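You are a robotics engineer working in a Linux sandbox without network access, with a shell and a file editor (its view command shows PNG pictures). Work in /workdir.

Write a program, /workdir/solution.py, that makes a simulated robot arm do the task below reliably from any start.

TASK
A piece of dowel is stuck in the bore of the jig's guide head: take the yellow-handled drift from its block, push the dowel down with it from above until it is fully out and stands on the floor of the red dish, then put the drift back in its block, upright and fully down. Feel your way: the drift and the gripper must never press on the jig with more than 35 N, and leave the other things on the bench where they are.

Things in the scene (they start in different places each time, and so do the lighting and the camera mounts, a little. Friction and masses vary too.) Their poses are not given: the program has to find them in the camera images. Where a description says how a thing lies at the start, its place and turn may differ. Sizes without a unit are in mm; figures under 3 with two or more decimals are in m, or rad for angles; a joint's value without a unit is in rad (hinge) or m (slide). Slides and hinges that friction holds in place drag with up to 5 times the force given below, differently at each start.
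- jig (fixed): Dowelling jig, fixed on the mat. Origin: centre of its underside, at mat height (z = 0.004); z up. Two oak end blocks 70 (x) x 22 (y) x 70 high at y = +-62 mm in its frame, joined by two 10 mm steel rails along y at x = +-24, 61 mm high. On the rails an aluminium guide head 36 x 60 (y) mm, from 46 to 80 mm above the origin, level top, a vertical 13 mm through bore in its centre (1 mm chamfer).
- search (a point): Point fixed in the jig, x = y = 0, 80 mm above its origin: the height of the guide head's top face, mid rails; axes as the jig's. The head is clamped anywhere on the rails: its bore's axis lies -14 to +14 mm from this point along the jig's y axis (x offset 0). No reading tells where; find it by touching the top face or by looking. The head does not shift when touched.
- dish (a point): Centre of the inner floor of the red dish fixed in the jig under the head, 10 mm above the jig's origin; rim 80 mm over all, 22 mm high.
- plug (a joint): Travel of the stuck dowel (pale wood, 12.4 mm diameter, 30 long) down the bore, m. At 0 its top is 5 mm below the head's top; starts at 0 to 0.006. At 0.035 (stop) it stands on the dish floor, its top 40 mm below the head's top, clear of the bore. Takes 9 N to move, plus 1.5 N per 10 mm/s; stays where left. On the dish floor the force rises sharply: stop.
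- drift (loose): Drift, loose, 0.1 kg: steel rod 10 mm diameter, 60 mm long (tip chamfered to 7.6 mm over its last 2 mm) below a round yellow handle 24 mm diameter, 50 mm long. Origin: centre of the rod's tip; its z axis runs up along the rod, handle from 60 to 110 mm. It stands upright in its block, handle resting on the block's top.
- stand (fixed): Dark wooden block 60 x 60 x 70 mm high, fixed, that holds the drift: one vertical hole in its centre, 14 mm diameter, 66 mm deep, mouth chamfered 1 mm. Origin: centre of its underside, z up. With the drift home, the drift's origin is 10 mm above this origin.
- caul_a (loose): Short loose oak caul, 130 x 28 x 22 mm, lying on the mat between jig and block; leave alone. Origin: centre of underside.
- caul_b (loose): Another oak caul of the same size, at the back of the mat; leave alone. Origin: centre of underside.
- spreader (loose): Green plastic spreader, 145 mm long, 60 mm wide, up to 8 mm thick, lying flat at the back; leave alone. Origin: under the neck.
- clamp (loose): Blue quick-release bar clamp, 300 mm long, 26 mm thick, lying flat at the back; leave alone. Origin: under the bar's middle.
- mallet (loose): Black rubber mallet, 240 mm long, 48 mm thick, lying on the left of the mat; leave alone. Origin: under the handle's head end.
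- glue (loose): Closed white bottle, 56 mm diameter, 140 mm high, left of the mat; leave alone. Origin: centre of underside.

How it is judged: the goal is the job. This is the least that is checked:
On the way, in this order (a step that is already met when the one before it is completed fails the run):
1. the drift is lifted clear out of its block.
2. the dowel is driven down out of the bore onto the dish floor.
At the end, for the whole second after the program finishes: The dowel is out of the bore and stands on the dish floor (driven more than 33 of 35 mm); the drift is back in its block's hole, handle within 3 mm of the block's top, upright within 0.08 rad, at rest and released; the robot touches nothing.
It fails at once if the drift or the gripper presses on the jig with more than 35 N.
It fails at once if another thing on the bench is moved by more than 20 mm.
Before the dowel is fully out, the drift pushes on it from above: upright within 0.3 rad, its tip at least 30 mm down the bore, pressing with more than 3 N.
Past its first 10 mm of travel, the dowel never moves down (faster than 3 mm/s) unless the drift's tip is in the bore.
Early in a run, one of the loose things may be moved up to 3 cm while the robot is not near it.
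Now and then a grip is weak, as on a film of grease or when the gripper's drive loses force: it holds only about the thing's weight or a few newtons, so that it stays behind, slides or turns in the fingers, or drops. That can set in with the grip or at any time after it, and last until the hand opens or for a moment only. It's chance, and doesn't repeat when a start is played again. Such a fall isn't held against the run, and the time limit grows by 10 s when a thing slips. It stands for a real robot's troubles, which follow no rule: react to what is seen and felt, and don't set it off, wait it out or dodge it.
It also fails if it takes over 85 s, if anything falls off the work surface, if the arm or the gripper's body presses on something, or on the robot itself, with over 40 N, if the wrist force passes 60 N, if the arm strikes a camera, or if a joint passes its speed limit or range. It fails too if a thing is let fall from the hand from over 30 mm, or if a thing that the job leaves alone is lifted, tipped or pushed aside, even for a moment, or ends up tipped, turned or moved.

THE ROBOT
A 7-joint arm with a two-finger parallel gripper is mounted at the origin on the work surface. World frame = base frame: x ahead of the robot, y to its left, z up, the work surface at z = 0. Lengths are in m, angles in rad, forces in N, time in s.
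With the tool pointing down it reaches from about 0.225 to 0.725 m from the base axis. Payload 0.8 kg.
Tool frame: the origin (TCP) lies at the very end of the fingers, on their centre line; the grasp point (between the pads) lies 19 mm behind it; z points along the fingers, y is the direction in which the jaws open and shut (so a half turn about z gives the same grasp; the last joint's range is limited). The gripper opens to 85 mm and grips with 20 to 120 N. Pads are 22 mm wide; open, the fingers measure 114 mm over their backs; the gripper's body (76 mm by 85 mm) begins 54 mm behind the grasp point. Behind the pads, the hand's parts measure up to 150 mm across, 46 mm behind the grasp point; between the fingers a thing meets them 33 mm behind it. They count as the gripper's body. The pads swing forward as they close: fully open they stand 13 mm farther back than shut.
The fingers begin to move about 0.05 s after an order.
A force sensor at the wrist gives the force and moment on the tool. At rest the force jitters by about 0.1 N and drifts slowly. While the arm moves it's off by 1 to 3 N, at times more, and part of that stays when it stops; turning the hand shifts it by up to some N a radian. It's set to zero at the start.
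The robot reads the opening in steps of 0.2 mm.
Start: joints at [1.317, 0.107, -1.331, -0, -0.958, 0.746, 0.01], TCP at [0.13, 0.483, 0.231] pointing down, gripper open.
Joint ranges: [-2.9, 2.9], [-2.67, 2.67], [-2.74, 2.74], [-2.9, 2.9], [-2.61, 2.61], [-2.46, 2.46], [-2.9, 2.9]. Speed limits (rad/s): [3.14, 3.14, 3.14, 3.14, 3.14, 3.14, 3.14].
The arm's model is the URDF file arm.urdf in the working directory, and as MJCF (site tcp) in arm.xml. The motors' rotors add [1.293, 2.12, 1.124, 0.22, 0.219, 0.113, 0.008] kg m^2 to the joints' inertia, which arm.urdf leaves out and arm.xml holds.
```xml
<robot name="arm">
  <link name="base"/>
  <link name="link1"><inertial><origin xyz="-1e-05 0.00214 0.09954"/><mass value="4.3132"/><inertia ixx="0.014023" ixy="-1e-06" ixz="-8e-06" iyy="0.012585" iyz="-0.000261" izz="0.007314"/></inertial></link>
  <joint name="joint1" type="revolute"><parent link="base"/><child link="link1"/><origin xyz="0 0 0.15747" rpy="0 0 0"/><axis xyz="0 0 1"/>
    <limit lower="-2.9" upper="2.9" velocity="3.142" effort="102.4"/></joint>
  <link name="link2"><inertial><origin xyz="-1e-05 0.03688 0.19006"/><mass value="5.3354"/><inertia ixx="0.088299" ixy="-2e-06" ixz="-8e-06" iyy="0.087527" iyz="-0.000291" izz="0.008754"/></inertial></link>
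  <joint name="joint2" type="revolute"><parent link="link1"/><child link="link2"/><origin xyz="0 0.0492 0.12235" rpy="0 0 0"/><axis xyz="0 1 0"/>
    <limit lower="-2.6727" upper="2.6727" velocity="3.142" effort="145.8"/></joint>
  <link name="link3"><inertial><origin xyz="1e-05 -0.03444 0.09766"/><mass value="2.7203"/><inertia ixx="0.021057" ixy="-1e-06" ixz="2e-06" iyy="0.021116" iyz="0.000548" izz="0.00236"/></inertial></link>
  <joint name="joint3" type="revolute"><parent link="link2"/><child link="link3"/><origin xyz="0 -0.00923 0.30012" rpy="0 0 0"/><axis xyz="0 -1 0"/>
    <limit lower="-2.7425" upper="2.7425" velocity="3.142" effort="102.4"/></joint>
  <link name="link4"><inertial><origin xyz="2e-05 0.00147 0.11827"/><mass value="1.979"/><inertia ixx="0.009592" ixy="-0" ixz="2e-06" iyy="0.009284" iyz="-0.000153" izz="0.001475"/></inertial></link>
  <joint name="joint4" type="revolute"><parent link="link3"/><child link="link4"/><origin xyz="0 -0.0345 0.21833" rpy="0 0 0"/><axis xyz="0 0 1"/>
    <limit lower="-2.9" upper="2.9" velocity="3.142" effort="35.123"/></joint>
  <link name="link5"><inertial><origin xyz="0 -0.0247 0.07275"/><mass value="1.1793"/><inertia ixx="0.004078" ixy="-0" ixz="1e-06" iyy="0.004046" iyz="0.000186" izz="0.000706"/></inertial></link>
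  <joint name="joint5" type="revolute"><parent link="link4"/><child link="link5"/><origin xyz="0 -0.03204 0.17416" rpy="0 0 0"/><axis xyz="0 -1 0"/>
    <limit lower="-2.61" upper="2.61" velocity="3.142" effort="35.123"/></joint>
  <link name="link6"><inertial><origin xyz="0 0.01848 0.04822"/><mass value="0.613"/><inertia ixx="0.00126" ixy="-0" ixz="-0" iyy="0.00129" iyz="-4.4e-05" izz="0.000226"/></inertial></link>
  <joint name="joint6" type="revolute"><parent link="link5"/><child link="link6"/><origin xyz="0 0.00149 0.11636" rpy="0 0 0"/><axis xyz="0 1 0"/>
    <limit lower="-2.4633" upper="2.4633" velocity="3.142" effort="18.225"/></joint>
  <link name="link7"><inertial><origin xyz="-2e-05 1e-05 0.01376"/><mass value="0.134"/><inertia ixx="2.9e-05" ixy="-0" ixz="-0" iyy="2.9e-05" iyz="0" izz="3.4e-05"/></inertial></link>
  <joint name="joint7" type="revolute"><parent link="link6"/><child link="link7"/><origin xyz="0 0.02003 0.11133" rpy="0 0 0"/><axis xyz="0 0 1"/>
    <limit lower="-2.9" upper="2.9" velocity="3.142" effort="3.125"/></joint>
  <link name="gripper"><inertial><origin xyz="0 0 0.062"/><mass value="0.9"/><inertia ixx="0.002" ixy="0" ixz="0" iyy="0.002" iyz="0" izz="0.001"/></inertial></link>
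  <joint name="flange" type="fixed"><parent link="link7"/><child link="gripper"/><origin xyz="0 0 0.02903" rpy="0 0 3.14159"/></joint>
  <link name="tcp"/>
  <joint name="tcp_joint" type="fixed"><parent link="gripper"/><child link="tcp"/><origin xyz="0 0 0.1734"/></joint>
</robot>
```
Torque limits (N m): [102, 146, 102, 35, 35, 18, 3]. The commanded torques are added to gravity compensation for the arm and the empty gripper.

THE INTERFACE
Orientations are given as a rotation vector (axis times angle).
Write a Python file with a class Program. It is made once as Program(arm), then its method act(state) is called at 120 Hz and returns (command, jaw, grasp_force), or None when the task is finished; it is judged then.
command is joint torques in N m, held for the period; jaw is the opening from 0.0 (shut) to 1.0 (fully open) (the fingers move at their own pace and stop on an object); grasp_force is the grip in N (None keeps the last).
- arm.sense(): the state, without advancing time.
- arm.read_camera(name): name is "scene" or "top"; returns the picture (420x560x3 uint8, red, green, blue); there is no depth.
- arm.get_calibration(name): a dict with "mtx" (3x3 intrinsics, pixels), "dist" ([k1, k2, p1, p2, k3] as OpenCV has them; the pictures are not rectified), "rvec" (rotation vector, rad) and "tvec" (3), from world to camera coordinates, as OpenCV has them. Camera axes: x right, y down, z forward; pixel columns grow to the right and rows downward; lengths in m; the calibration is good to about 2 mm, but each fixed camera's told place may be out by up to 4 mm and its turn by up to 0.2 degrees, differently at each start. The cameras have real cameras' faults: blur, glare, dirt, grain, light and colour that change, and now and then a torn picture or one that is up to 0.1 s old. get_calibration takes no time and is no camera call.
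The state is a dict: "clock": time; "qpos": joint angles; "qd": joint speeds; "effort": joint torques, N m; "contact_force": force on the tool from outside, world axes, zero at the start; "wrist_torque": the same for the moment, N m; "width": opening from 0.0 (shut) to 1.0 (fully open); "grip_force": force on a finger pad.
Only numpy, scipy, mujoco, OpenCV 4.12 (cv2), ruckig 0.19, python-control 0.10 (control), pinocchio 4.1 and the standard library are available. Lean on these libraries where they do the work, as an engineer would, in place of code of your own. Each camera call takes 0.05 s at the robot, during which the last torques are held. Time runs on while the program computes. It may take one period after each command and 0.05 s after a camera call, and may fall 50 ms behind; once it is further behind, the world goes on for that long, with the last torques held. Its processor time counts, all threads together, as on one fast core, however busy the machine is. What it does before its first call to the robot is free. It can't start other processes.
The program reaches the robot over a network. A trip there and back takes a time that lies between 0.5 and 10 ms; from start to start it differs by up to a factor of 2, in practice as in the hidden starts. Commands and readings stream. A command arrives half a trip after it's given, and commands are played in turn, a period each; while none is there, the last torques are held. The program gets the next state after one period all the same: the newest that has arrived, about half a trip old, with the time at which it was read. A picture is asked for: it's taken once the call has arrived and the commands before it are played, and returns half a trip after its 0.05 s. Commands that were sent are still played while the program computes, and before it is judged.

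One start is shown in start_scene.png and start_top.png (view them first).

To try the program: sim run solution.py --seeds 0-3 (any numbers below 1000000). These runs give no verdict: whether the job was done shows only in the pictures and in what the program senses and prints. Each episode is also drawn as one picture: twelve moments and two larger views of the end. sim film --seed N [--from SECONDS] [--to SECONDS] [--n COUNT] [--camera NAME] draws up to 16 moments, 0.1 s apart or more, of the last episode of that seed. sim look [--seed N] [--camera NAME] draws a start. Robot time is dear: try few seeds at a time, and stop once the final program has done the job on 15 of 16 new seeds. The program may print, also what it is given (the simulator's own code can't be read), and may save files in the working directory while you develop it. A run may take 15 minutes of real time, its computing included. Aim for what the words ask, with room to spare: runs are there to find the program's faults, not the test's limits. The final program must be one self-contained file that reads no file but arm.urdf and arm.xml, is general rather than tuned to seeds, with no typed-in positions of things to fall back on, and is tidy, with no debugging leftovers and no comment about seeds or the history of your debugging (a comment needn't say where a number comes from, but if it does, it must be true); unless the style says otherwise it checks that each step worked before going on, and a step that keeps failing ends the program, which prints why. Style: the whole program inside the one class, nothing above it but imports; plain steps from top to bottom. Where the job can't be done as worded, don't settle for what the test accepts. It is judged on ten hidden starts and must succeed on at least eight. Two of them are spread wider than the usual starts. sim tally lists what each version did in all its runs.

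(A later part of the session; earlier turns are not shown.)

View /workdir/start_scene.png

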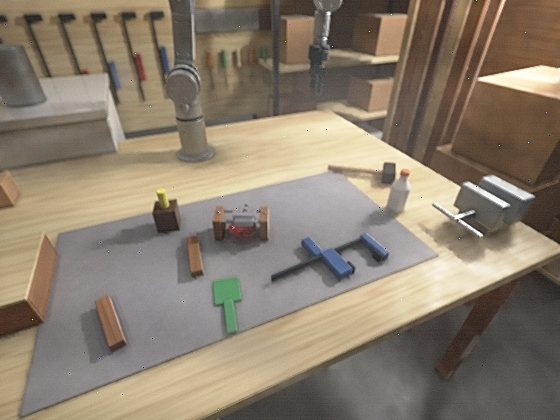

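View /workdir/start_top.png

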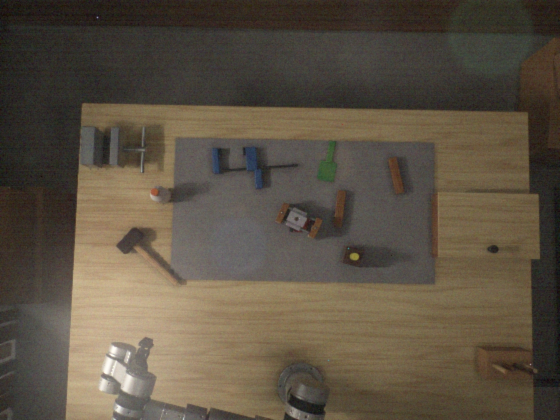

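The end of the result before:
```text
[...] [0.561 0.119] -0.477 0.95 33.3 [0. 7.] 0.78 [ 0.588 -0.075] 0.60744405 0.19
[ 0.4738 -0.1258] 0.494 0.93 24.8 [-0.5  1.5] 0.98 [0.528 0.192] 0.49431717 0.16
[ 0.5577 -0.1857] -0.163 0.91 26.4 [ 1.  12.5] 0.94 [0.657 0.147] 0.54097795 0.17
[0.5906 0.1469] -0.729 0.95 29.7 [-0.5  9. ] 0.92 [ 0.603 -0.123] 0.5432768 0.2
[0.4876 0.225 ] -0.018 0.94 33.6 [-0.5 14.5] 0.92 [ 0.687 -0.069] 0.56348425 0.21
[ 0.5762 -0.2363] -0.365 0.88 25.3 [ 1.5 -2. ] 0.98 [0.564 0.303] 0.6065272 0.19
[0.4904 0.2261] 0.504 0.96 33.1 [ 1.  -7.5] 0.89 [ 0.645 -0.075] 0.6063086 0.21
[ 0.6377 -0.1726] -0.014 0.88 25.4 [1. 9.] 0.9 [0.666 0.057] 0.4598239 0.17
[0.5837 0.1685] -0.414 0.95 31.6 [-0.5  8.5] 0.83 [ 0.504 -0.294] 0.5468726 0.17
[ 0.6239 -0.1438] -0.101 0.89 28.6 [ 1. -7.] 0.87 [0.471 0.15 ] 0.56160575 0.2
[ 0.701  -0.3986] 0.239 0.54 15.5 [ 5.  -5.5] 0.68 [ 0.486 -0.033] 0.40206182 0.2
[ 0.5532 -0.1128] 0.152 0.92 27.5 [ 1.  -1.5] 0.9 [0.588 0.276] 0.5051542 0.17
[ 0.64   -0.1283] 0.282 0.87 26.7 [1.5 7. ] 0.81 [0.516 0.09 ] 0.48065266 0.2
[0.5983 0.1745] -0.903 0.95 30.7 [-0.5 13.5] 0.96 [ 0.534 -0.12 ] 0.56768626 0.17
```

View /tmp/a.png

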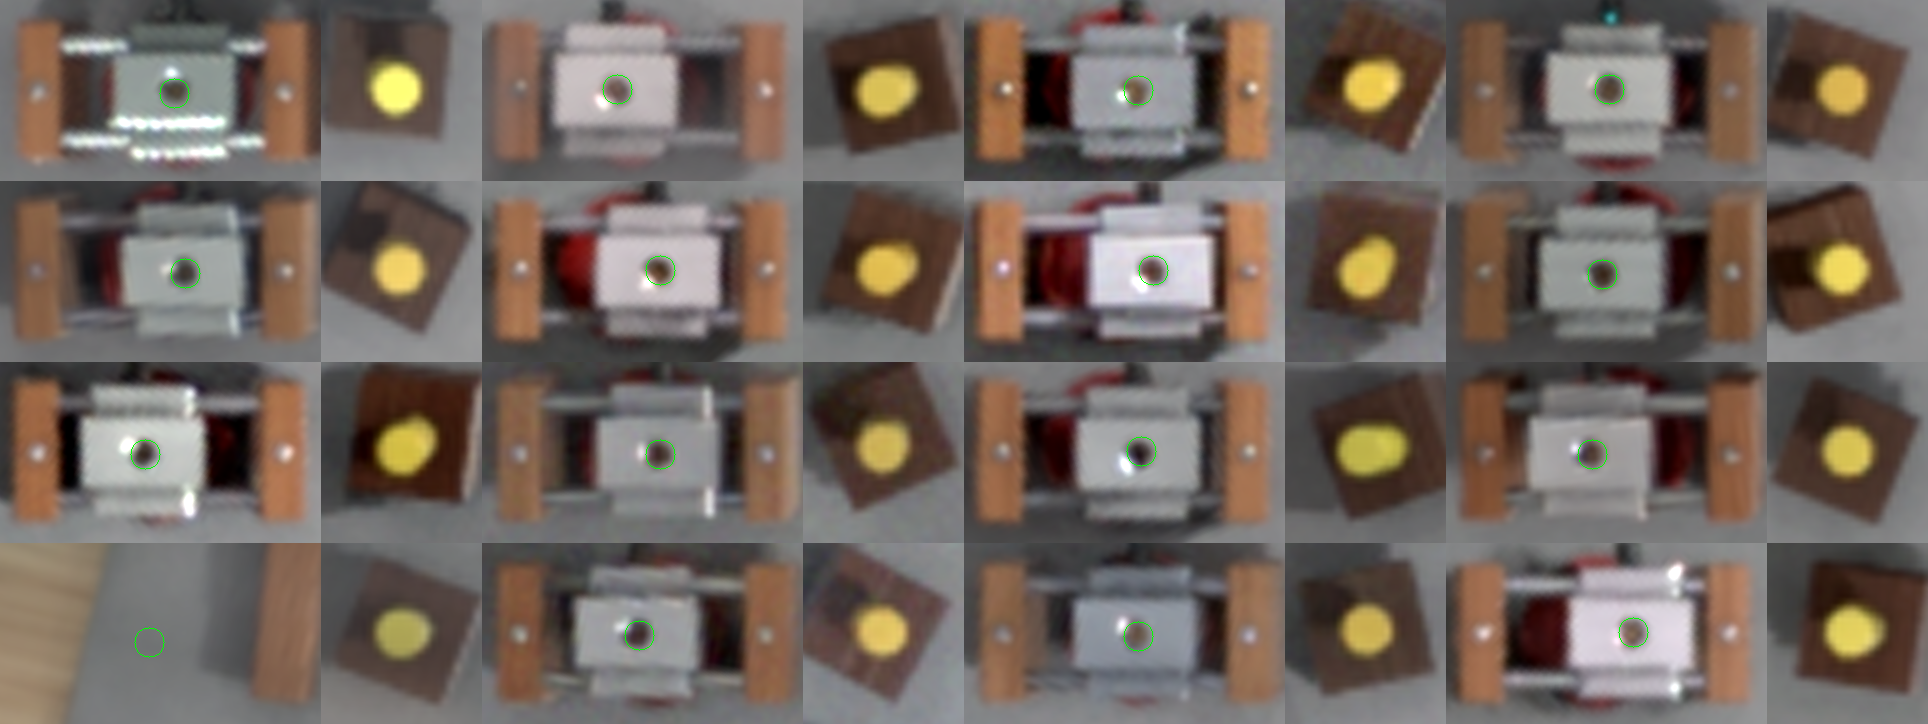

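```bash
cd /workdir; cat > solution.py <<'E'
import cv2
import mujoco
import numpy as np
from scipy.optimize import minimize
from scipy.spatial.transform import Rotation
from scipy.special import expit


class Program:
    DT = 1 / 120
    MAT = 0.004
    BLOCK_TOP = MAT + 0.070
    HEAD_TOP = MAT + 0.080
    ROD, HANDLE, HANDLE_DIA = 0.060, 0.050, 0.024
    STROKE = 0.085
    HOLD = 0.064
    UP = np.array([0.0, 0.0, 1.0])
    KP = np.array([400, 400, 400, 450, 450, 500, 600.0])
    KD = np.array([32, 32, 32, 32, 32, 34, 36.0])

    class Failed(Exception):
        pass

    def __init__(self, arm):
        self.arm = arm
        self.model = mujoco.MjModel.from_xml_path("arm.xml")
        self.model.opt.gravity[:] = 0
        self.data = mujoco.MjData(self.model)
        self.cal = {name: arm.get_calibration(name) for name in ("top", "scene")}
        self.state = arm.sense()
        self.q_ref = self.state["qpos"].copy()
        self.posture = self.q_ref.copy()
        self.qd_ref, self.qdd_ref, self.integral = np.zeros((3, 7))
        self.goal, self.turn, _ = self.kinematics(self.q_ref)
        self.jaw, self.grip = 1.0, 20.0
        self.wrist, self.zero = np.zeros((2, 3))
        self.steps = self.job()

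    def act(self, state):
        self.state = state
        self.tcp, self.tcp_turn, _ = self.kinematics(state["qpos"])
        self.wrist += 0.5 * (state["contact_force"] - self.wrist)
        self.force = self.wrist - self.zero
        self.width = state["width"] * self.STROKE
        try:
            next(self.steps)
        except StopIteration:
            return None
        except self.Failed as why:
            print("Stopped:", why)
            return None
        return self.servo(), self.jaw, self.grip

    def say(self, *a):
        print("%.2f" % self.state["clock"], *[np.round(x, 4) if not isinstance(x, str) else x for x in a])

    def job(self):
        picture = yield from self.photograph("top", 7)
        handle = self.find_handle(picture)
        bore = self.find_bore(picture)
        self.say("seen", handle, bore)
        yaw = 0.0
        yield from self.move([*handle, 0.17], self.down(yaw + np.pi / 2), speed=0.35)
        yield from self.wait(0.3)
        self.say("above", self.tcp - self.goal)
        self.jaw = 0.7
        yield from self.tare()
        yield from self.move([*handle, self.BLOCK_TOP + 0.004], speed=0.1)
        yield from self.pinch(20)
        self.say("pinch", self.tcp[:2] - handle, self.width)
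        spot = self.tcp[:2].copy()
        self.jaw = 0.6
        yield from self.wait(0.4)
        yield from self.move([*spot, self.BLOCK_TOP + 0.004], self.down(yaw))
        yield from self.pinch(20)
        self.grip = 80
        yield from self.wait(0.3)
        self.say("pinch", self.tcp[:2] - handle, self.width)
        self.photos = [self.arm.read_camera("scene")]
        yield from self.move(self.goal + 0.01 * self.UP)
        hole = yield from self.feel_centre()
        self.say("hole", hole - handle)
        yield from self.move([*hole, self.HEAD_TOP + 0.025 + self.HOLD])
        self.photos += [self.arm.read_camera("scene")]
        bore = bore + hole - handle
        yield from self.move([*bore, self.goal[2]])
        yield from self.wait(0.2)
        self.photos += [self.arm.read_camera("scene")]
        yield from self.move([*bore, self.HEAD_TOP + 0.005 + self.HOLD])
        yield from self.tare()
        yield from self.feel(-self.UP, 0.03, 0.01, 4)
        self.say("contact", self.tcp[2] - self.HOLD - self.HEAD_TOP)
        yield from self.move(self.tcp + 0.001 * self.UP)
        c = yield from self.feel_centre()
        self.say("bore", c - bore)
        yield from self.move([*c, self.goal[2]])
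        yield from self.tare()
        yield from self.feel(-self.UP, 0.06, 0.008, 28)
        self.say("pushed", self.tcp[2] - self.HOLD - self.HEAD_TOP)
        yield from self.move([*c, self.HEAD_TOP + 0.025 + self.HOLD], speed=0.08)
        yield from self.move([*hole, self.goal[2]])
        yield from self.move([*hole, self.BLOCK_TOP + 0.005 + self.HOLD])
        yield from self.tare()
        yield from self.feel(-self.UP, 0.08, 0.025, 4)
        self.say("home", self.tcp[2] - self.BLOCK_TOP)
        self.goal = self.tcp.copy()
        self.jaw = 0.7
        yield from self.wait(0.5)
        yield from self.move(self.goal + 0.1 * self.UP)

    def pinch(self, force):
        yield from self.tare()
        self.grip = force
        axis = self.turn[:, 1]
        for _ in range(200):
            self.jaw = max(self.jaw - 0.025 * self.DT / self.STROKE, 0.0)
            side = self.force @ axis
            self.goal = self.goal + axis * np.clip(0.004 * (side - np.clip(side, -0.7, 0.7)), -0.03, 0.03) * self.DT
            yield
        self.jaw = 0
        yield from self.wait(0.3)

    def feel_centre(self):
        centre = self.tcp.copy()
        for axis in np.eye(3)[[0, 1, 0]]:
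            walls = []
            for side in (1, -1):
                yield from self.tare()
                hit = yield from self.feel(side * axis, 0.007, 0.008, 2.5)
                walls.append(self.tcp @ axis)
                yield from self.move(self.goal + axis * (walls[-1] - side * 0.0015 - self.goal @ axis))
            self.say("walls", np.array(walls) - centre @ axis, hit)
            centre += axis * (np.mean(walls) - centre @ axis)
            yield from self.move(centre)
        return centre[:2]

    def feel(self, way, reach, speed, limit):
        start = self.tcp.copy()
        v = 0
        while (self.tcp - start) @ way < reach:
            if -self.force @ way > limit:
                return True
            v = min(speed, v + 0.15 * self.DT)
            self.goal = self.goal + way * v * self.DT
            yield
        return False

    def tare(self):
        yield from self.wait(0.08)
        total = np.zeros(3)
        for _ in range(8):
            total += self.wrist
            yield
        self.zero = total / 8
        yield

    def wait(self, seconds):
        for _ in range(round(seconds / self.DT)):
            yield

    def move(self, place, turn=None, speed=0.15):
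        start, first = self.goal.copy(), self.turn.copy()
        shift = np.asarray(place) - start
        swing = np.zeros(3) if turn is None else Rotation.from_matrix(turn @ first.T).as_rotvec()
        length = np.linalg.norm(shift)
        seconds = max(0.15, length / speed, np.sqrt(5.8 * length / 1.0), np.linalg.norm(swing) / 1.1)
        for t in np.linspace(0, 1, round(seconds / self.DT) + 1)[1:]:
            s = t ** 3 * (10 - 15 * t + 6 * t * t)
            self.goal = start + s * shift
            self.turn = cv2.Rodrigues(s * swing)[0] @ first
            yield

    @staticmethod
    def down(yaw):
        return Rotation.from_euler("yz", [np.pi, yaw]).as_matrix()

    def kinematics(self, q):
        self.data.qpos[:] = q
        mujoco.mj_kinematics(self.model, self.data)
        mujoco.mj_comPos(self.model, self.data)
        jacobian = np.zeros((6, 7))
        mujoco.mj_jacSite(self.model, self.data, jacobian[:3], jacobian[3:], 0)
        return self.data.site_xpos[0].copy(), self.data.site_xmat[0].reshape(3, 3).copy(), jacobian

    def servo(self):
        q, qd = self.state["qpos"], self.state["qd"]
        place, turn, jacobian = self.kinematics(self.q_ref)
        miss = np.r_[self.goal - place, cv2.Rodrigues(self.turn @ turn.T)[0].ravel()]
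        pull = (self.posture - self.q_ref) * np.array([0, 0, 1, 1, 1, 1, 0]) * min(np.linalg.norm(miss[:3]) * 4, 0.02)
        step = pull + jacobian.T @ np.linalg.solve(jacobian @ jacobian.T + 1e-5 * np.eye(6), miss - jacobian @ pull)
        step /= max(1, np.abs(step).max() / (2.4 * self.DT))
        error = self.q_ref - q - 1.0 * self.DT * self.qd_ref * 0
        self.qdd_ref += 0.5 * (np.clip((step / self.DT - self.qd_ref) / self.DT, -12, 12) - self.qdd_ref)
        self.qd_ref = step / self.DT
        self.q_ref = self.q_ref + step
        self.integral += 4 * self.KP * error * self.DT
        self.data.qpos[:], self.data.qvel[:] = q, qd
        self.data.qacc[:] = self.qdd_ref + self.KP * error + self.KD * (self.qd_ref - qd) + self.integral
        mujoco.mj_inverse(self.model, self.data)
        return self.data.qfrc_inverse.copy()

    def photograph(self, name, count):
        yield
        picture = np.median([self.arm.read_camera(name) for _ in range(count)], axis=0).astype(np.float32)
        return picture / np.median(self.plan(picture, (0.53, 0), 0, self.MAT, self.grid(0.18, 0.35, 0.01)), axis=(0, 1))

    @staticmethod
    def grid(half_x, half_y, step):
        return np.meshgrid(np.arange(-half_x, half_x + step / 2, step), np.arange(-half_y, half_y + step / 2, step), indexing="ij")

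    @staticmethod
    def box(x, y, half_x, half_y, soft):
        return expit((half_x - abs(x)) / soft) * expit((half_y - abs(y)) / soft)

    def plan(self, picture, centre, yaw, height, grid):
        x, y = grid
        c, s = np.cos(yaw), np.sin(yaw)
        points = np.stack([centre[0] + c * x - s * y, centre[1] + s * x + c * y, np.full_like(x, height)], axis=-1)
        cal = self.cal["top"]
        seen = points @ cv2.Rodrigues(cal["rvec"])[0].T + cal["tvec"]
        pixels = ((seen / seen[..., 2:]) @ cal["mtx"].T).astype(np.float32)
        return cv2.remap(picture, pixels[..., 0], pixels[..., 1], cv2.INTER_CUBIC, borderMode=cv2.BORDER_REPLICATE)

    @staticmethod
    def refine(score, guess, steps):
        best = minimize(lambda v: -score(v), guess, method="Nelder-Mead", options=dict(
            initial_simplex=np.vstack([guess, guess + np.diag(steps)]), xatol=2e-4, fatol=1e-3, maxfev=120))
        return best.x, -best.fun

    @staticmethod
    def likeness(values, *patterns):
        basis = np.stack([np.ones(values.size)] + [p.ravel() for p in patterns], axis=1)
        weights = np.linalg.lstsq(basis, values.ravel(), rcond=None)[0]
        return np.sign(weights[1]) * np.std(basis @ weights) / (np.std(values) + 1e-9)

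    def find_handle(self, picture):
        yellow = picture[..., :2].min(axis=2) - picture[..., 2]
        x, y = self.grid(0.32, 0.48, 0.003)
        top = self.BLOCK_TOP + self.HANDLE
        view = self.plan(yellow, (0.5, 0), 0, top, (x, y))
        peak = (cv2.GaussianBlur(view, (0, 0), 2) - cv2.GaussianBlur(view, (0, 0), 7)).argmax()
        guess = np.array([0.5 + x.flat[peak], y.flat[peak]])
        cal = self.cal["top"]
        eye = -cv2.Rodrigues(cal["rvec"])[0].T @ cal["tvec"]
        foot = (eye[:2] - guess) * self.HANDLE / (eye[2] - self.BLOCK_TOP)
        x, y = self.grid(0.027, 0.027, 0.0015)
        discs = [expit((0.012 - np.hypot(x - k * foot[0], y - k * foot[1])) / 0.0012) for k in np.linspace(0, 1, 6)]
        side = np.max(discs, axis=0) - discs[0]
        side *= 1
        place, score = self.refine(lambda v: self.likeness(self.plan(yellow, v, 0, top, (x, y)), discs[0] + 0.7 * side), guess, [0.002, 0.002])
        self.say("handle score", score)
        return place

    def find_bore(self, picture):
        red = picture[..., 0] - picture[..., 1]
        oak = np.clip(red, -0.05, 0.35)
        x, y = self.grid(0.32, 0.48, 0.004)
        view = self.plan(oak, (0.5, 0), 0, self.BLOCK_TOP, (x, y))
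        u, v = self.grid(0.096, 0.096, 0.004)
        yaws = np.linspace(-np.pi / 2, np.pi / 2, 24, endpoint=False)
        scores = []
        for yaw in yaws:
            a, b = np.cos(yaw) * u + np.sin(yaw) * v, np.cos(yaw) * v - np.sin(yaw) * u
            block, around = self.box(a, b - 0.062, 0.035, 0.011, 0.002), self.box(a, b - 0.066, 0.052, 0.022, 0.002)
            kernel = (block / block.sum() - around / around.sum()).astype(np.float32)
            scores.append(np.minimum(cv2.filter2D(view, -1, kernel), cv2.filter2D(view, -1, kernel[::-1, ::-1])))
        score, which = np.max(scores, axis=0), np.argmax(scores, axis=0)
        jig = self.grid(0.046, 0.084, 0.002)
        jig = [g[:, abs(jig[1][0]) > 0.045] for g in jig]
        blocks = self.box(jig[0], abs(jig[1]) - 0.062, 0.035, 0.011, 0.0012)
        radius = np.hypot(*self.grid(0.013, 0.013, 0.0005))
        spot = expit((radius - 0.0068) / 0.0012).astype(np.float32)
        found = []
        for _ in range(3):
            peak = score.argmax()
            guess = np.array([0.5 + x.flat[peak], y.flat[peak], yaws[which.flat[peak]]])
            score[np.hypot(x - x.flat[peak], y - y.flat[peak]) < 0.03] = -1
            pose, fit = self.refine(lambda p: self.likeness(self.plan(oak, p, p[2], self.BLOCK_TOP, jig), blocks), guess, [0.003, 0.003, 0.05])
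            head = self.plan(picture[..., 2], pose, pose[2], self.HEAD_TOP, self.grid(0.016, 0.030, 0.0005))
            match = cv2.matchTemplate(head, spot, cv2.TM_CCOEFF_NORMED, mask=(radius < 0.013).astype(np.float32))
            _, dark, _, (col, row) = cv2.minMaxLoc(np.nan_to_num(match))
            offset = [0.5 * (row * 0.0005 - 0.003), col * 0.0005 - 0.017, 0]
            found.append((fit * max(dark, 0), pose[:2] + Rotation.from_euler("z", pose[2]).apply(offset)[:2]))
        self.say("bore scores", [f[0] for f in found])
        return max(found, key=lambda f: f[0])[1]
E
cat > dev/tail.py <<'E'


import pickle, time as _t
_P = Program
class Program(_P):
    def act(self, st):
        if not hasattr(self, 'log'): self.log = []
        out = _P.act(self, st)
        self.log.append(dict(t=st['clock'], q=st['qpos'], qd=st['qd'], qr=self.q_ref.copy(), qdr=self.qd_ref.copy(), eff=st['effort'], tau=out[0] if out else np.zeros(7), f=st['contact_force'], m=st['wrist_torque'], z=self.zero.copy(), tcp=self.tcp, goal=self.goal.copy(), w=self.width, g=st['grip_force'], jaw=self.jaw))
        if out is None or st['clock'] > 84:
            L = {k: np.array([r[k] for r in self.log]) for k in self.log[0]}
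            L['photos'] = getattr(self, 'photos', []); L['cal'] = self.cal
            name = '/workdir/data/log_%.3f.pkl' % _t.time()
            pickle.dump(L, open(name, 'wb')); print(name)
            return None
        return out
E
cat > dev/vtest.py <<'E'
import sys,pickle,glob,time,numpy as np
sys.path.insert(0,'.')
from solution import Program
class Arm:
    def __init__(s,d): s.d=d; s.i=0
    def get_calibration(s,n): return s.d[n+'_cal']
    def sense(s): return s.d['st']
    def read_camera(s,n): s.i+=1; return s.d[n][s.i%5]
def run(g):
    try:
        while 1: next(g)
    except StopIteration as e: return e.value
for f in sorted(glob.glob('data/g_*')):
    p=Program(Arm(pickle.load(open(f,'rb'))));t=time.time()
    pic=run(p.photograph('top',5)); print(p.find_handle(pic).round(4),p.find_bore(pic).round(4),round(time.time()-t,2))
E
python dev/vtest.py; python -c "import matplotlib; print(matplotlib.__version__)"
```

```text
0.00 handle score 0.9846
0.00 bore scores [0.7613 0.1948 0.2284]
[0.6308 0.2535] [ 0.5971 -0.1685] 0.35
0.00 handle score 0.9901
0.00 bore scores [0.8545 0.1273 0.1441]
[ 0.5413 -0.1119] [0.5293 0.2368] 0.36
0.00 handle score 0.9842
0.00 bore scores [0.7404 0.1559 0.2616]
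[ 0.5868 -0.0735] [0.5639 0.1249] 0.33
0.00 handle score 0.988
0.00 bore scores [0.9394 0.1572 0.1261]
[0.5283 0.1906] [ 0.4727 -0.1243] 0.32
0.00 handle score 0.9825
0.00 bore scores [0.8837 0.198  0.2166]
[0.6578 0.1466] [ 0.5603 -0.1732] 0.31
0.00 handle score 0.9879
0.00 bore scores [0.883  0.2445 0.1204]
[ 0.6028 -0.1238] [0.5961 0.1536] 0.26
0.00 handle score 0.9846
0.00 bore scores [0.8756 0.1788 0.1363]
[ 0.688  -0.0695] [0.4875 0.2395] 0.32
0.00 handle score 0.9754
0.00 bore scores [0.9113 0.1017 0.1498]
[0.564 0.302] [ 0.5764 -0.2381] 0.31
0.00 handle score 0.987
0.00 bore scores [0.8531 0.137  0.047 ]
[ 0.6444 -0.075 ] [0.4944 0.2198] 0.31
0.00 handle score 0.9773
0.00 bore scores [0.8205 0.2109 0.0788]
[0.6648 0.0566] [ 0.6383 -0.1638] 0.3
0.00 handle score 0.9843
0.00 bore scores [0.8007 0.2337 0.2333]
[ 0.5034 -0.2951] [0.5869 0.1765] 0.33
0.00 handle score 0.9936
0.00 bore scores [0.8073 0.25   0.1338]
[0.4708 0.1509] [ 0.6237 -0.1503] 0.36
0.00 handle score 0.9936
0.00 bore scores [0.9124 0.9133 0.0905]
[ 0.4862 -0.0342] [0.6076 0.1634] 0.33
0.00 handle score 0.9817
0.00 bore scores [0.838  0.2037 0.1568]
[0.5879 0.2765] [ 0.5539 -0.1144] 0.39
0.00 handle score 0.9915
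0.00 bore scores [0.7461 0.1035 0.1997]
[0.5151 0.0904] [ 0.6388 -0.1213] 0.37
0.00 handle score 0.9899
0.00 bore scores [0.9356 0.0296 0.1638]
[ 0.5338 -0.1196] [0.6089 0.1828] 0.42
3.11.2
```

```bash
cd /workdir; cat > dev/plot.py <<'E'
import sys,pickle,glob,numpy as np,matplotlib; matplotlib.use('Agg'); import matplotlib.pyplot as plt
fs=sorted(glob.glob('data/log_*')); L=pickle.load(open(fs[int(sys.argv[1])],'rb'))
t=L['t']; a,b=(float(sys.argv[2]),float(sys.argv[3])) if len(sys.argv)>2 else (0,200); m=(t>=a)&(t<=b); t=t[m]
fig,ax=plt.subplots(6,1,figsize=(18,14),sharex=True)
ax[0].plot(t,L['tcp'][m,2]*1e3);ax[0].set_ylabel('z')
ax[1].plot(t,(L['tcp']-L['goal'])[m]*1e3);ax[1].set_ylabel('err');ax[1].set_ylim(-4,4)
ax[2].plot(t,L['f'][m]);ax[2].set_ylabel('F')
ax[3].plot(t,L['w'][m]*1e3,t,L['g'][m],t,L['jaw'][m]*85)
ax[4].plot(t,L['tau'][m]);ax[4].legend('1234567')
ax[5].plot(t,(L['qr']-L['q'])[m]*1e3);ax[5].set_ylim(-8,8)
for x in ax:x.grid()
plt.tight_layout();plt.savefig('/tmp/p.png',dpi=95)
E
cat solution.py dev/tail.py > dev/run.py; sim run dev/run.py --seeds 0; python dev/plot.py -1
```

View /tmp/p.png

```text
seed 0: stopped at 13.54 s: the program stopped with an error, or used up its computing time (13.54 s, 0.2 s of it while the program computed)
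  peaks (forces smoothed over 0.04 s; joint_speed as a share of its limit): {'wrist_N': 3.1, 'joint_speed': 0.67}
  printed:
    Traceback (most recent call last):
      File "/workdir/dev/run.py", line 293, in act
        out = _P.act(self, st)
      File "/workdir/dev/run.py", line 46, in act
        next(self.steps)
        ~~~~^^^^^^^^^^^^
      File "/workdir/dev/run.py", line 81, in job
        hole = yield from self.feel_centre()
               ^^^^^^^^^^^^^^^^^^^^^^^^^^^^^
      File "/workdir/dev/run.py", line 132, in feel_centre
        self.say("walls", np.array(walls) - centre @ axis, hit)
        ~~~~~~~~^^^^^^^^^^^^^^^^^^^^^^^^^^^^^^^^^^^^^^^^^^^^^^^
      File "/workdir/dev/run.py", line 55, in say
        print("%.2f" % self.state["clock"], *[np.round(x, 4) if not isinstance(x, str) else x for x in a])
                                              ~~~~~~~~^^^^^^
    numpy._core._exceptions._UFuncOutputCastingError: Cannot cast ufunc 'multiply' output from dtype('float64') to dtype('bool') with casting rule 'same_kind'
    0.01 handle score 0.9902
    0.01 bore scores [0.8539 0.13   0.1431]
    0.01 seen [ 0.5413 -0.1119] [0.5293 0.2368]
    3.48 above [ 0.0001 -0.0004  0.0001]
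    6.68 pinch [0.0002 0.0002] 0.0234
    10.93 pinch [0.0007 0.0002] 0.0223
seed 0 drawn, picture: /workdir/pics/film_17_0.png
1 run
Traceback (most recent call last):
  File "/workdir/dev/plot.py", line 2, in <module>
    fs=sorted(glob.glob('data/log_*')); L=pickle.load(open(fs[int(sys.argv[1])],'rb'))
                                                           ~~^^^^^^^^^^^^^^^^^^
IndexError: list index out of range
```

```text
The path /tmp/p.png does not exist. Please provide a valid path.
```

```bash
cd /workdir; sed -i 's/if not isinstance(x, str) else x/if not isinstance(x, (str, bool)) else x/' solution.py; cat solution.py dev/tail.py > dev/run.py; sim run dev/run.py --seeds 0; python dev/plot.py -1
```

View /tmp/p.png

```text
seed 0: ran (42.58 s, 0.21 s of it while the program computed)
  peaks (forces smoothed over 0.04 s; joint_speed as a share of its limit): {'wrist_N': 33.2, 'joint_speed': 0.67}
  printed:
    0.01 handle score 0.9902
    0.01 bore scores [0.8539 0.13   0.1431]
    0.01 seen [ 0.5413 -0.1119] [0.5293 0.2368]
    3.49 above [ 0.0001 -0.0004  0.0001]
    6.69 pinch [0.0002 0.0002] 0.0234
    10.94 pinch [0.0008 0.0003] 0.0223
    13.58 walls [ 0.0014 -0.0031] True
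    15.57 walls [ 0.0028 -0.0017] True
    17.83 walls [ 0.0023 -0.0024] True
    17.98 hole [0.002  0.0004]
    23.38 contact -0.0091
    25.27 walls [ 0.0014 -0.0018] True
    26.97 walls [ 0.0008 -0.0032] True
    28.78 walls [ 0.001  -0.0029] True
    28.93 bore [-0.0011 -0.0011]
    33.61 pushed -0.0404
    40.02 home 0.0043
    /workdir/data/log_1799214973.773.pkl
seed 0 drawn, picture: /workdir/pics/film_18_0.png
1 run
```

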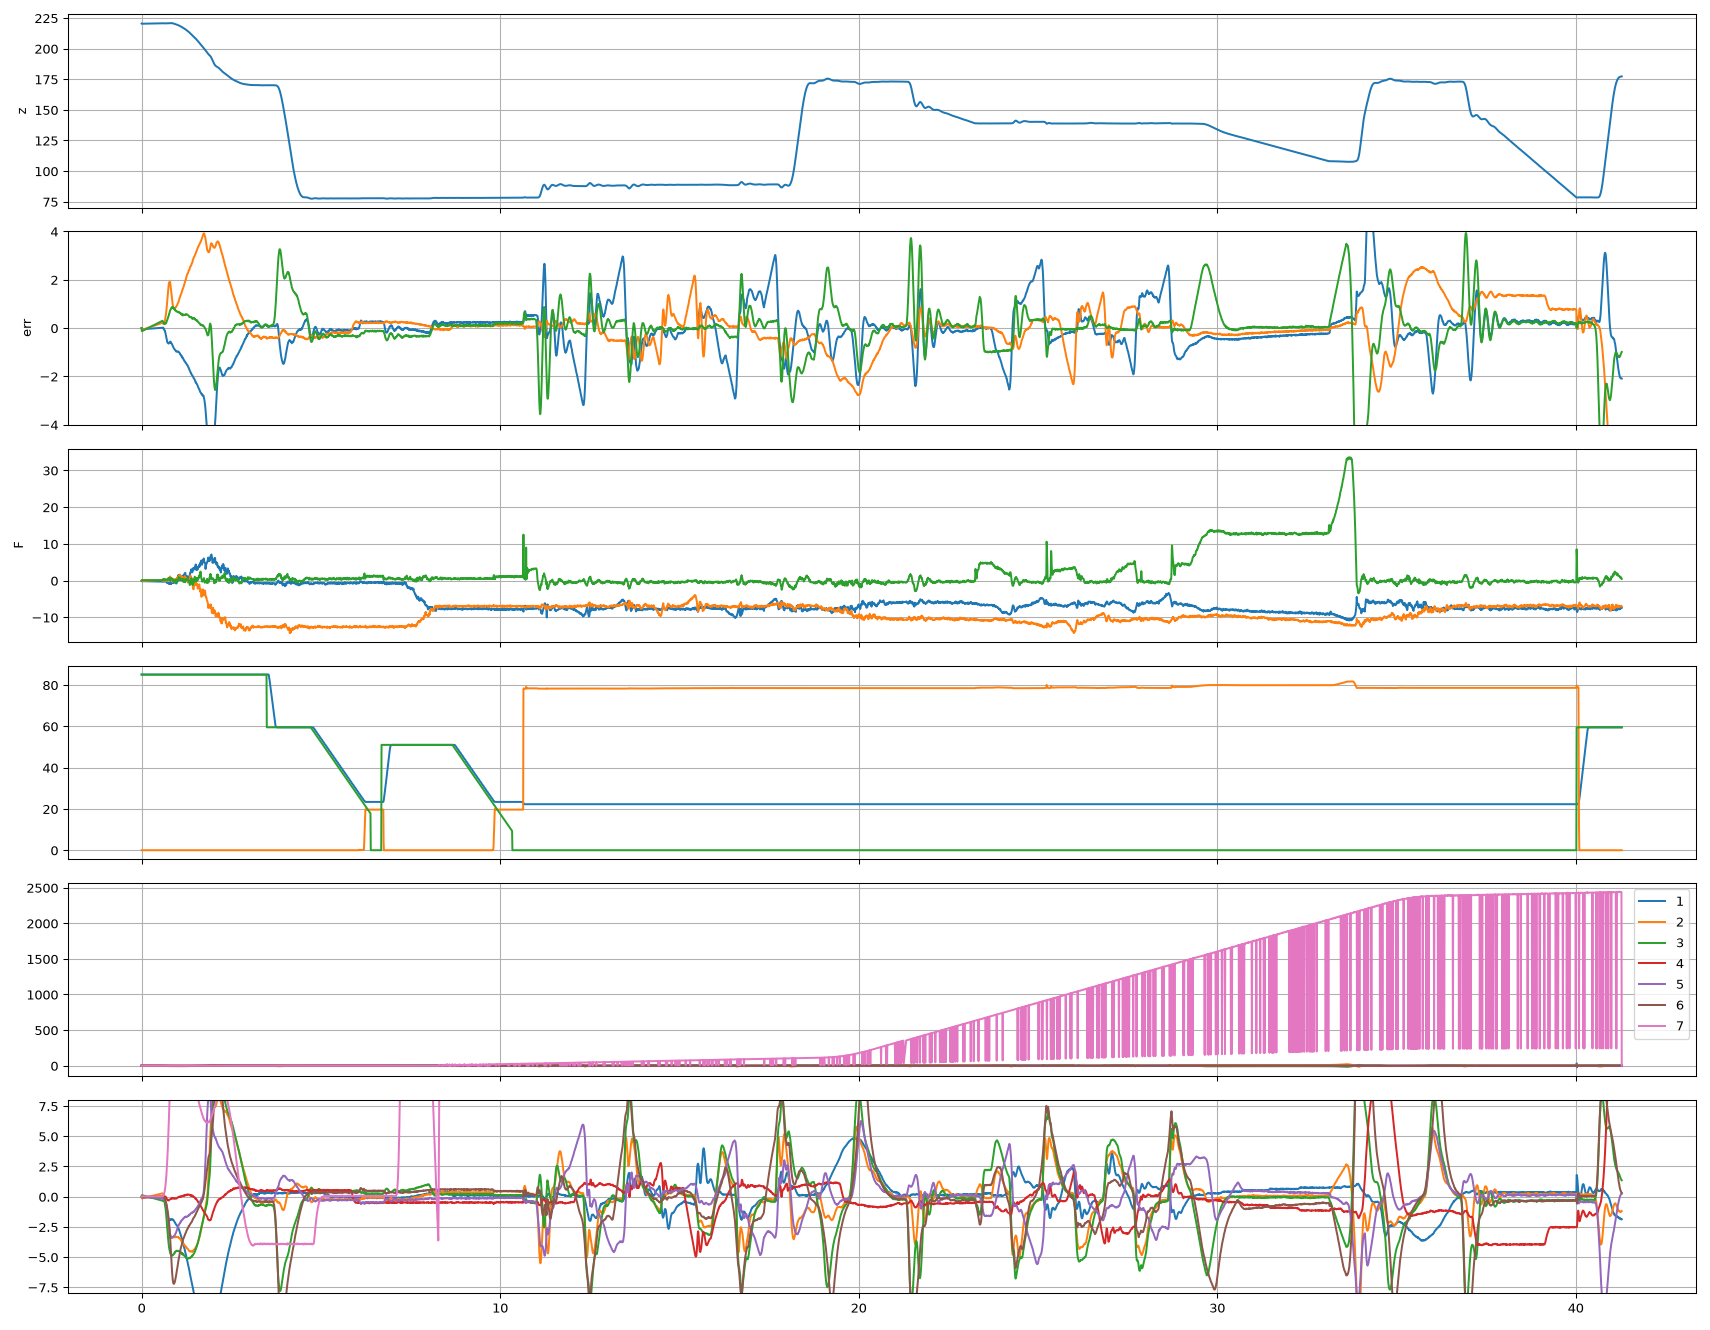

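```bash
cd /workdir; cat > dev/ident.py <<'E'
import sys,pickle,glob,numpy as np,mujoco,matplotlib; matplotlib.use('Agg'); import matplotlib.pyplot as plt
from scipy.signal import savgol_filter as sg
L=pickle.load(open(sorted(glob.glob('data/log_*'))[int(sys.argv[1])],'rb'))
m=mujoco.MjModel.from_xml_path('arm.xml');d=mujoco.MjData(m);m.opt.disableflags|=mujoco.mjtDisableBit.mjDSBL_CONSTRAINT
t=L['t'];print(np.unique(np.round(np.diff(t),4),return_counts=True)); print(L['q'].min(0),L['q'].max(0))
qdd=sg(L['qd'],7,2,deriv=1,delta=1/120,axis=0);G=[];I=[]
for q,v,a in zip(L['q'],L['qd'],qdd):
    d.qpos[:]=q;d.qvel[:]=0;d.qacc[:]=0;mujoco.mj_inverse(m,d);G.append(d.qfrc_inverse.copy())
    d.qvel[:]=v;d.qacc[:]=a;mujoco.mj_inverse(m,d);I.append(d.qfrc_inverse-G[-1])
G=np.array(G);I=np.array(I);E=L['eff']-G
fig,ax=plt.subplots(4,4,figsize=(18,14));ax=ax.ravel()
k=(t>.6)&((t<23)|(t>34.2))
for j in range(7):
    e=[np.std((E[:,j]-np.roll(L['tau'][:,j],s))[k]) for s in range(6)];s=int(np.argmin(e))
    r=sg(np.roll(L['tau'][:,j],2),5,1)-I[:,j]
    kk=k if j<6 else t<8
    ax[j].plot(L['qd'][kk,j],r[kk],'.',ms=2);ax[j].grid()
    mv=kk&(abs(L['qd'][:,j])>.02); A=np.c_[np.sign(L['qd'][:,j]),L['qd'][:,j],t*0+1,I[:,j]]
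    print(j,np.round(e,3),np.linalg.lstsq(A[mv],r[mv],rcond=None)[0].round(3))
w=(t>21.2)&(t<22.4)
for i,j in enumerate((1,2,4,5)):
    ax[8+i].plot(t[w],L['tau'][w,j],t[w],E[w,j],t[w],I[w,j]); ax[12+i].plot(t[w],L['qd'][w,j],t[w],L['qdr'][w,j],t[w],np.gradient(L['q'][w,j])*120)
plt.tight_layout();plt.savefig('/tmp/p.png',dpi=90)
k=(t>5)&(t<6);print(L['q'][k].std(0),L['qd'][k].std(0))
E
python dev/ident.py -1
```

View /tmp/p.png

View /workdir/pics/film_18_0.png

```text
(array([0.0083, 0.0084, 0.0583, 0.0584, 0.0667, 0.575 ]), array([3243, 1620,    1,    1,    1,    1]))
[-0.20093241 -0.24317511 -1.72556036 -0.02177485 -1.06362027  0.56687733
  0.01005482] [ 1.31712241  0.41141459 -1.16136782  0.00496001 -0.79437482  0.75066708
  2.90006495]
0 [1.014 0.249 0.993 0.887 0.886 0.92 ] [ 1.363  1.063  0.017 -0.049]
1 [0.62  0.211 0.552 0.802 1.109 1.412] [ 3.221  1.553 -0.384 -0.05 ]
2 [0.376 0.133 0.362 0.558 0.772 0.979] [2.824 2.421 0.303 0.017]
3 [0.103 0.011 0.101 0.088 0.091 0.098] [ 0.514  1.364 -0.091 -0.973]
4 [0.047 0.014 0.048 0.075 0.102 0.128] [0.625 0.402 0.035 0.003]
5 [0.024 0.013 0.027 0.04  0.054 0.066] [ 0.336  0.574 -0.003 -0.085]
6 [952.087 952.483 952.412 952.34  951.889 951.815] [ 0.063  0.091 -0.001 -0.147]
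[1.13670362e-04 3.06060755e-05 3.53126572e-05 2.79682522e-04
 2.67122347e-05 1.92756779e-05 2.99365593e-05] [0.00123736 0.00099294 0.00095468 0.00296376 0.00096738 0.00100115
 0.00123159]
```

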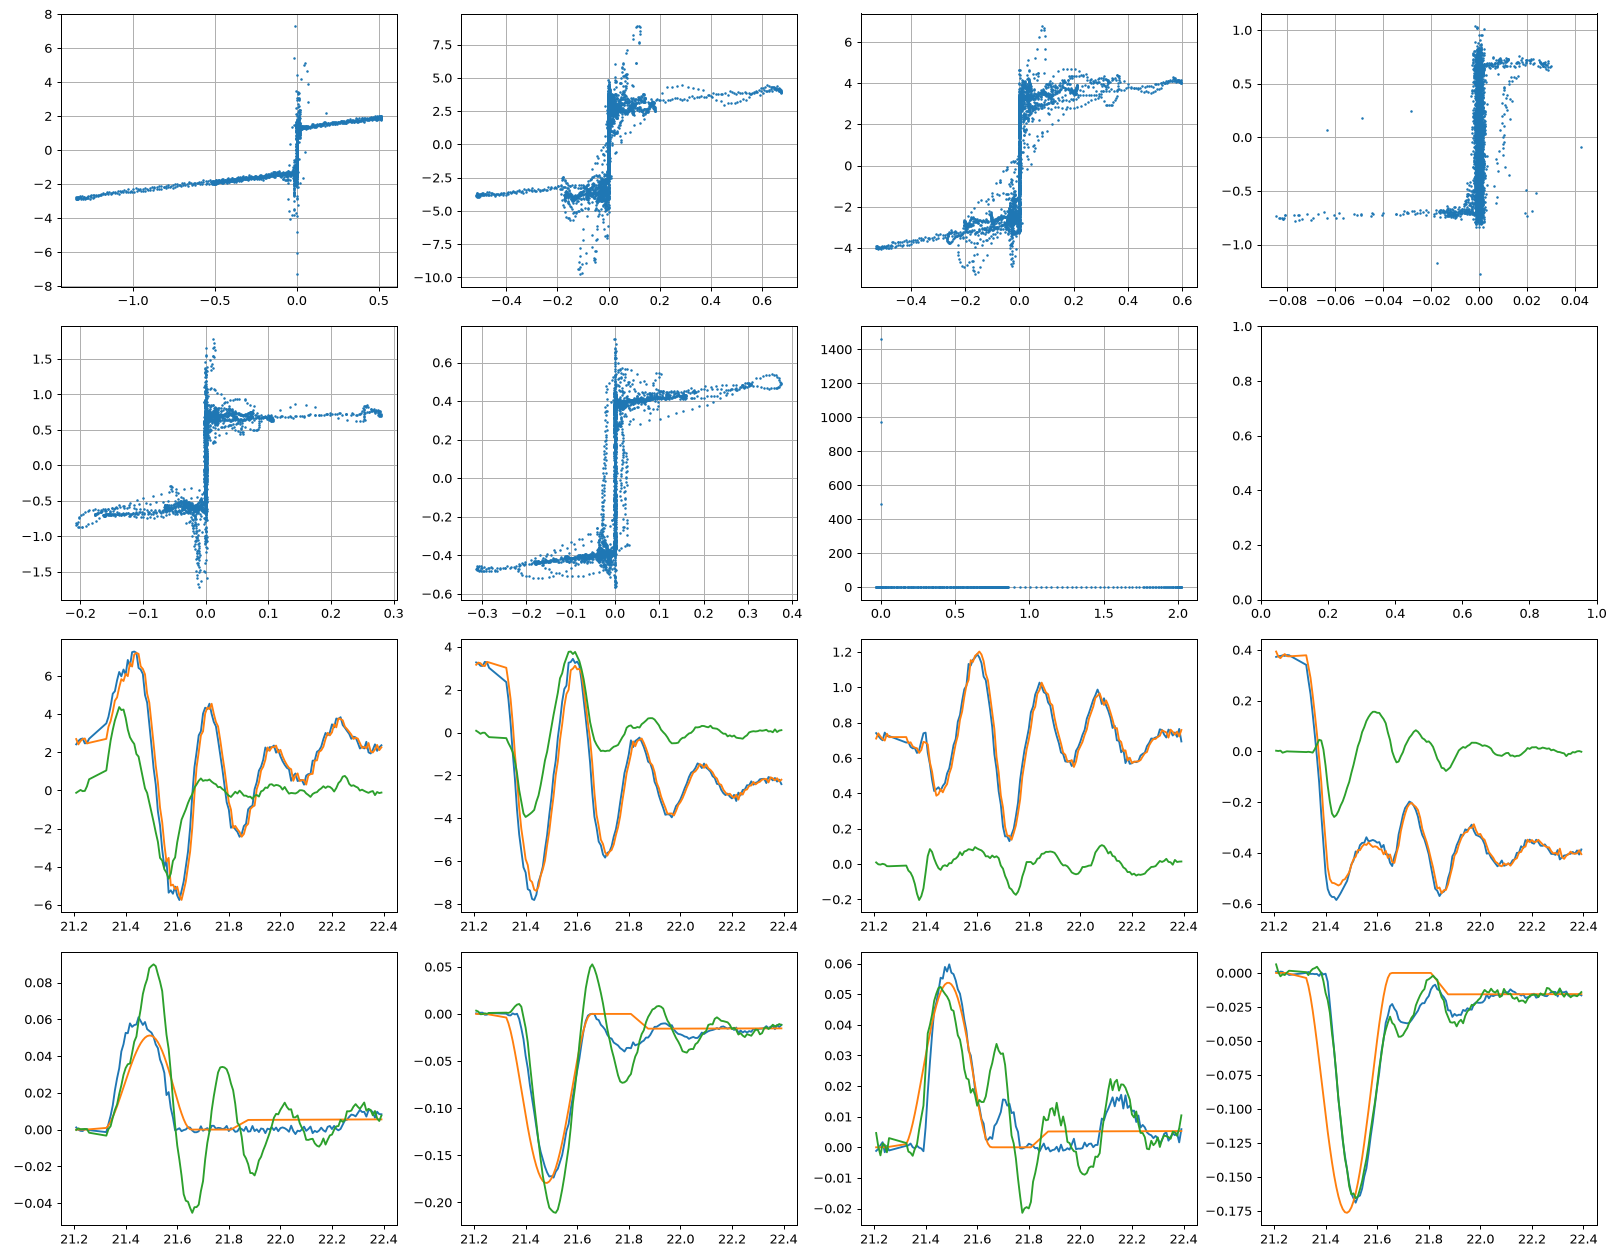

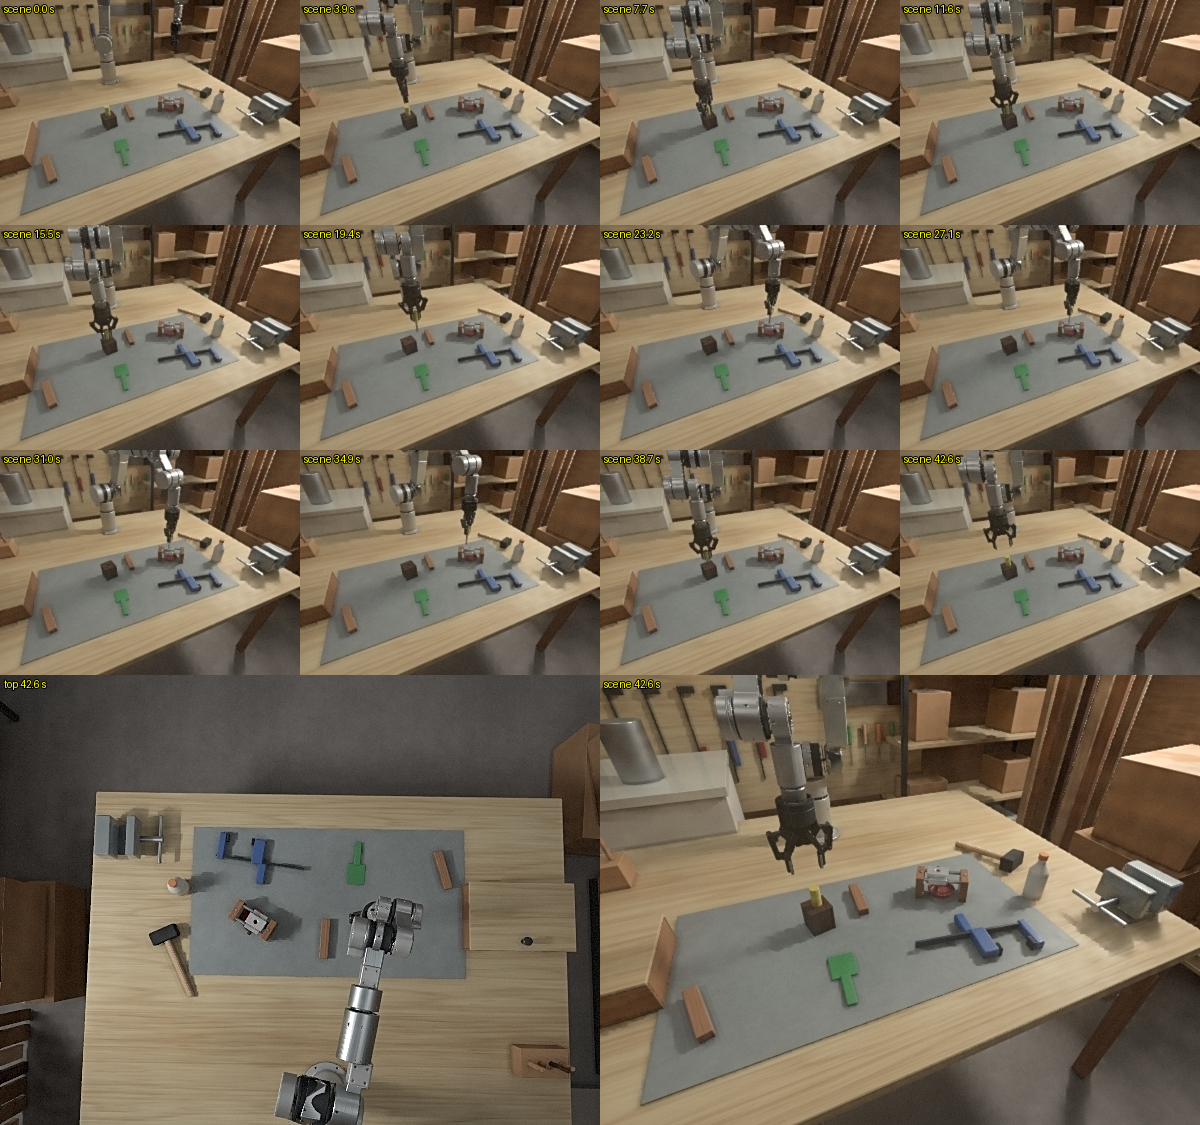

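```bash
cd /workdir; cat > dev/ident2.py <<'E'
import sys,pickle,glob,numpy as np,mujoco,matplotlib; matplotlib.use('Agg'); import matplotlib.pyplot as plt
from scipy.signal import butter,filtfilt
L=pickle.load(open(sorted(glob.glob('data/log_*'))[int(sys.argv[1])],'rb'))
m=mujoco.MjModel.from_xml_path('arm.xml');d=mujoco.MjData(m);m.opt.disableflags|=mujoco.mjtDisableBit.mjDSBL_CONSTRAINT; m.dof_armature[:]=0;m.opt.gravity[:]=0
t=L['t'];b,a=butter(2,[1.5,9],'band',fs=120);bp=lambda x:filtfilt(b,a,x,axis=0)
q=L['q'];v=np.gradient(q,axis=0)*120;acc=np.gradient(v,axis=0)*120
T=[]
for x,y,z in zip(q,v,acc):
    d.qpos[:]=x;d.qvel[:]=y;d.qacc[:]=z;mujoco.mj_inverse(m,d);T.append(d.qfrc_inverse.copy())
T=bp(np.array(T));th=(np.cumsum(L['qd'],0)-L['qd']/2)/120;D=bp(th-q)
k=((t>12)&(t<18))|((t>21.6)&(t<23))|((t>34.2)&(t<39.5))
fig,ax=plt.subplots(6,1,figsize=(18,12))
for j in range(6):
    A=np.c_[T[:,j],np.gradient(T[:,j])*120,bp(v[:,j])];c=np.linalg.lstsq(A[k],D[k,j],rcond=None)[0]
    print(j,'K',1/c[0],'tau',-c[1]/c[0],'lag',c[2],np.corrcoef((A@c)[k],D[k,j])[0,1])
    w=(t>33)&(t<39);ax[j].plot(t[w],D[w,j],t[w],(A@c)[w])
plt.savefig('/tmp/p.png',dpi=80)
E
python dev/ident2.py -1
```

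```text
0 K 2114.3593019732675 tau 0.009441944616223288 lag -0.0007638589037031733 0.9311917572548927
1 K 2701.911288918198 tau 0.006751022508120957 lag 9.194444945456748e-05 0.9949657639570437
2 K 1846.5641828588857 tau 0.004596196415455811 lag 0.0007497953776418566 0.983528773284705
3 K 747.2880914984786 tau 0.018032384787419618 lag -0.004533569839879785 0.5295587121159402
4 K 851.0184800887414 tau 0.020768848162554435 lag 0.002505132730388729 0.6832652889648685
5 K 1297.7150895405339 tau 0.12964952883186853 lag -0.0012008108839546647 0.5779555482396066
```

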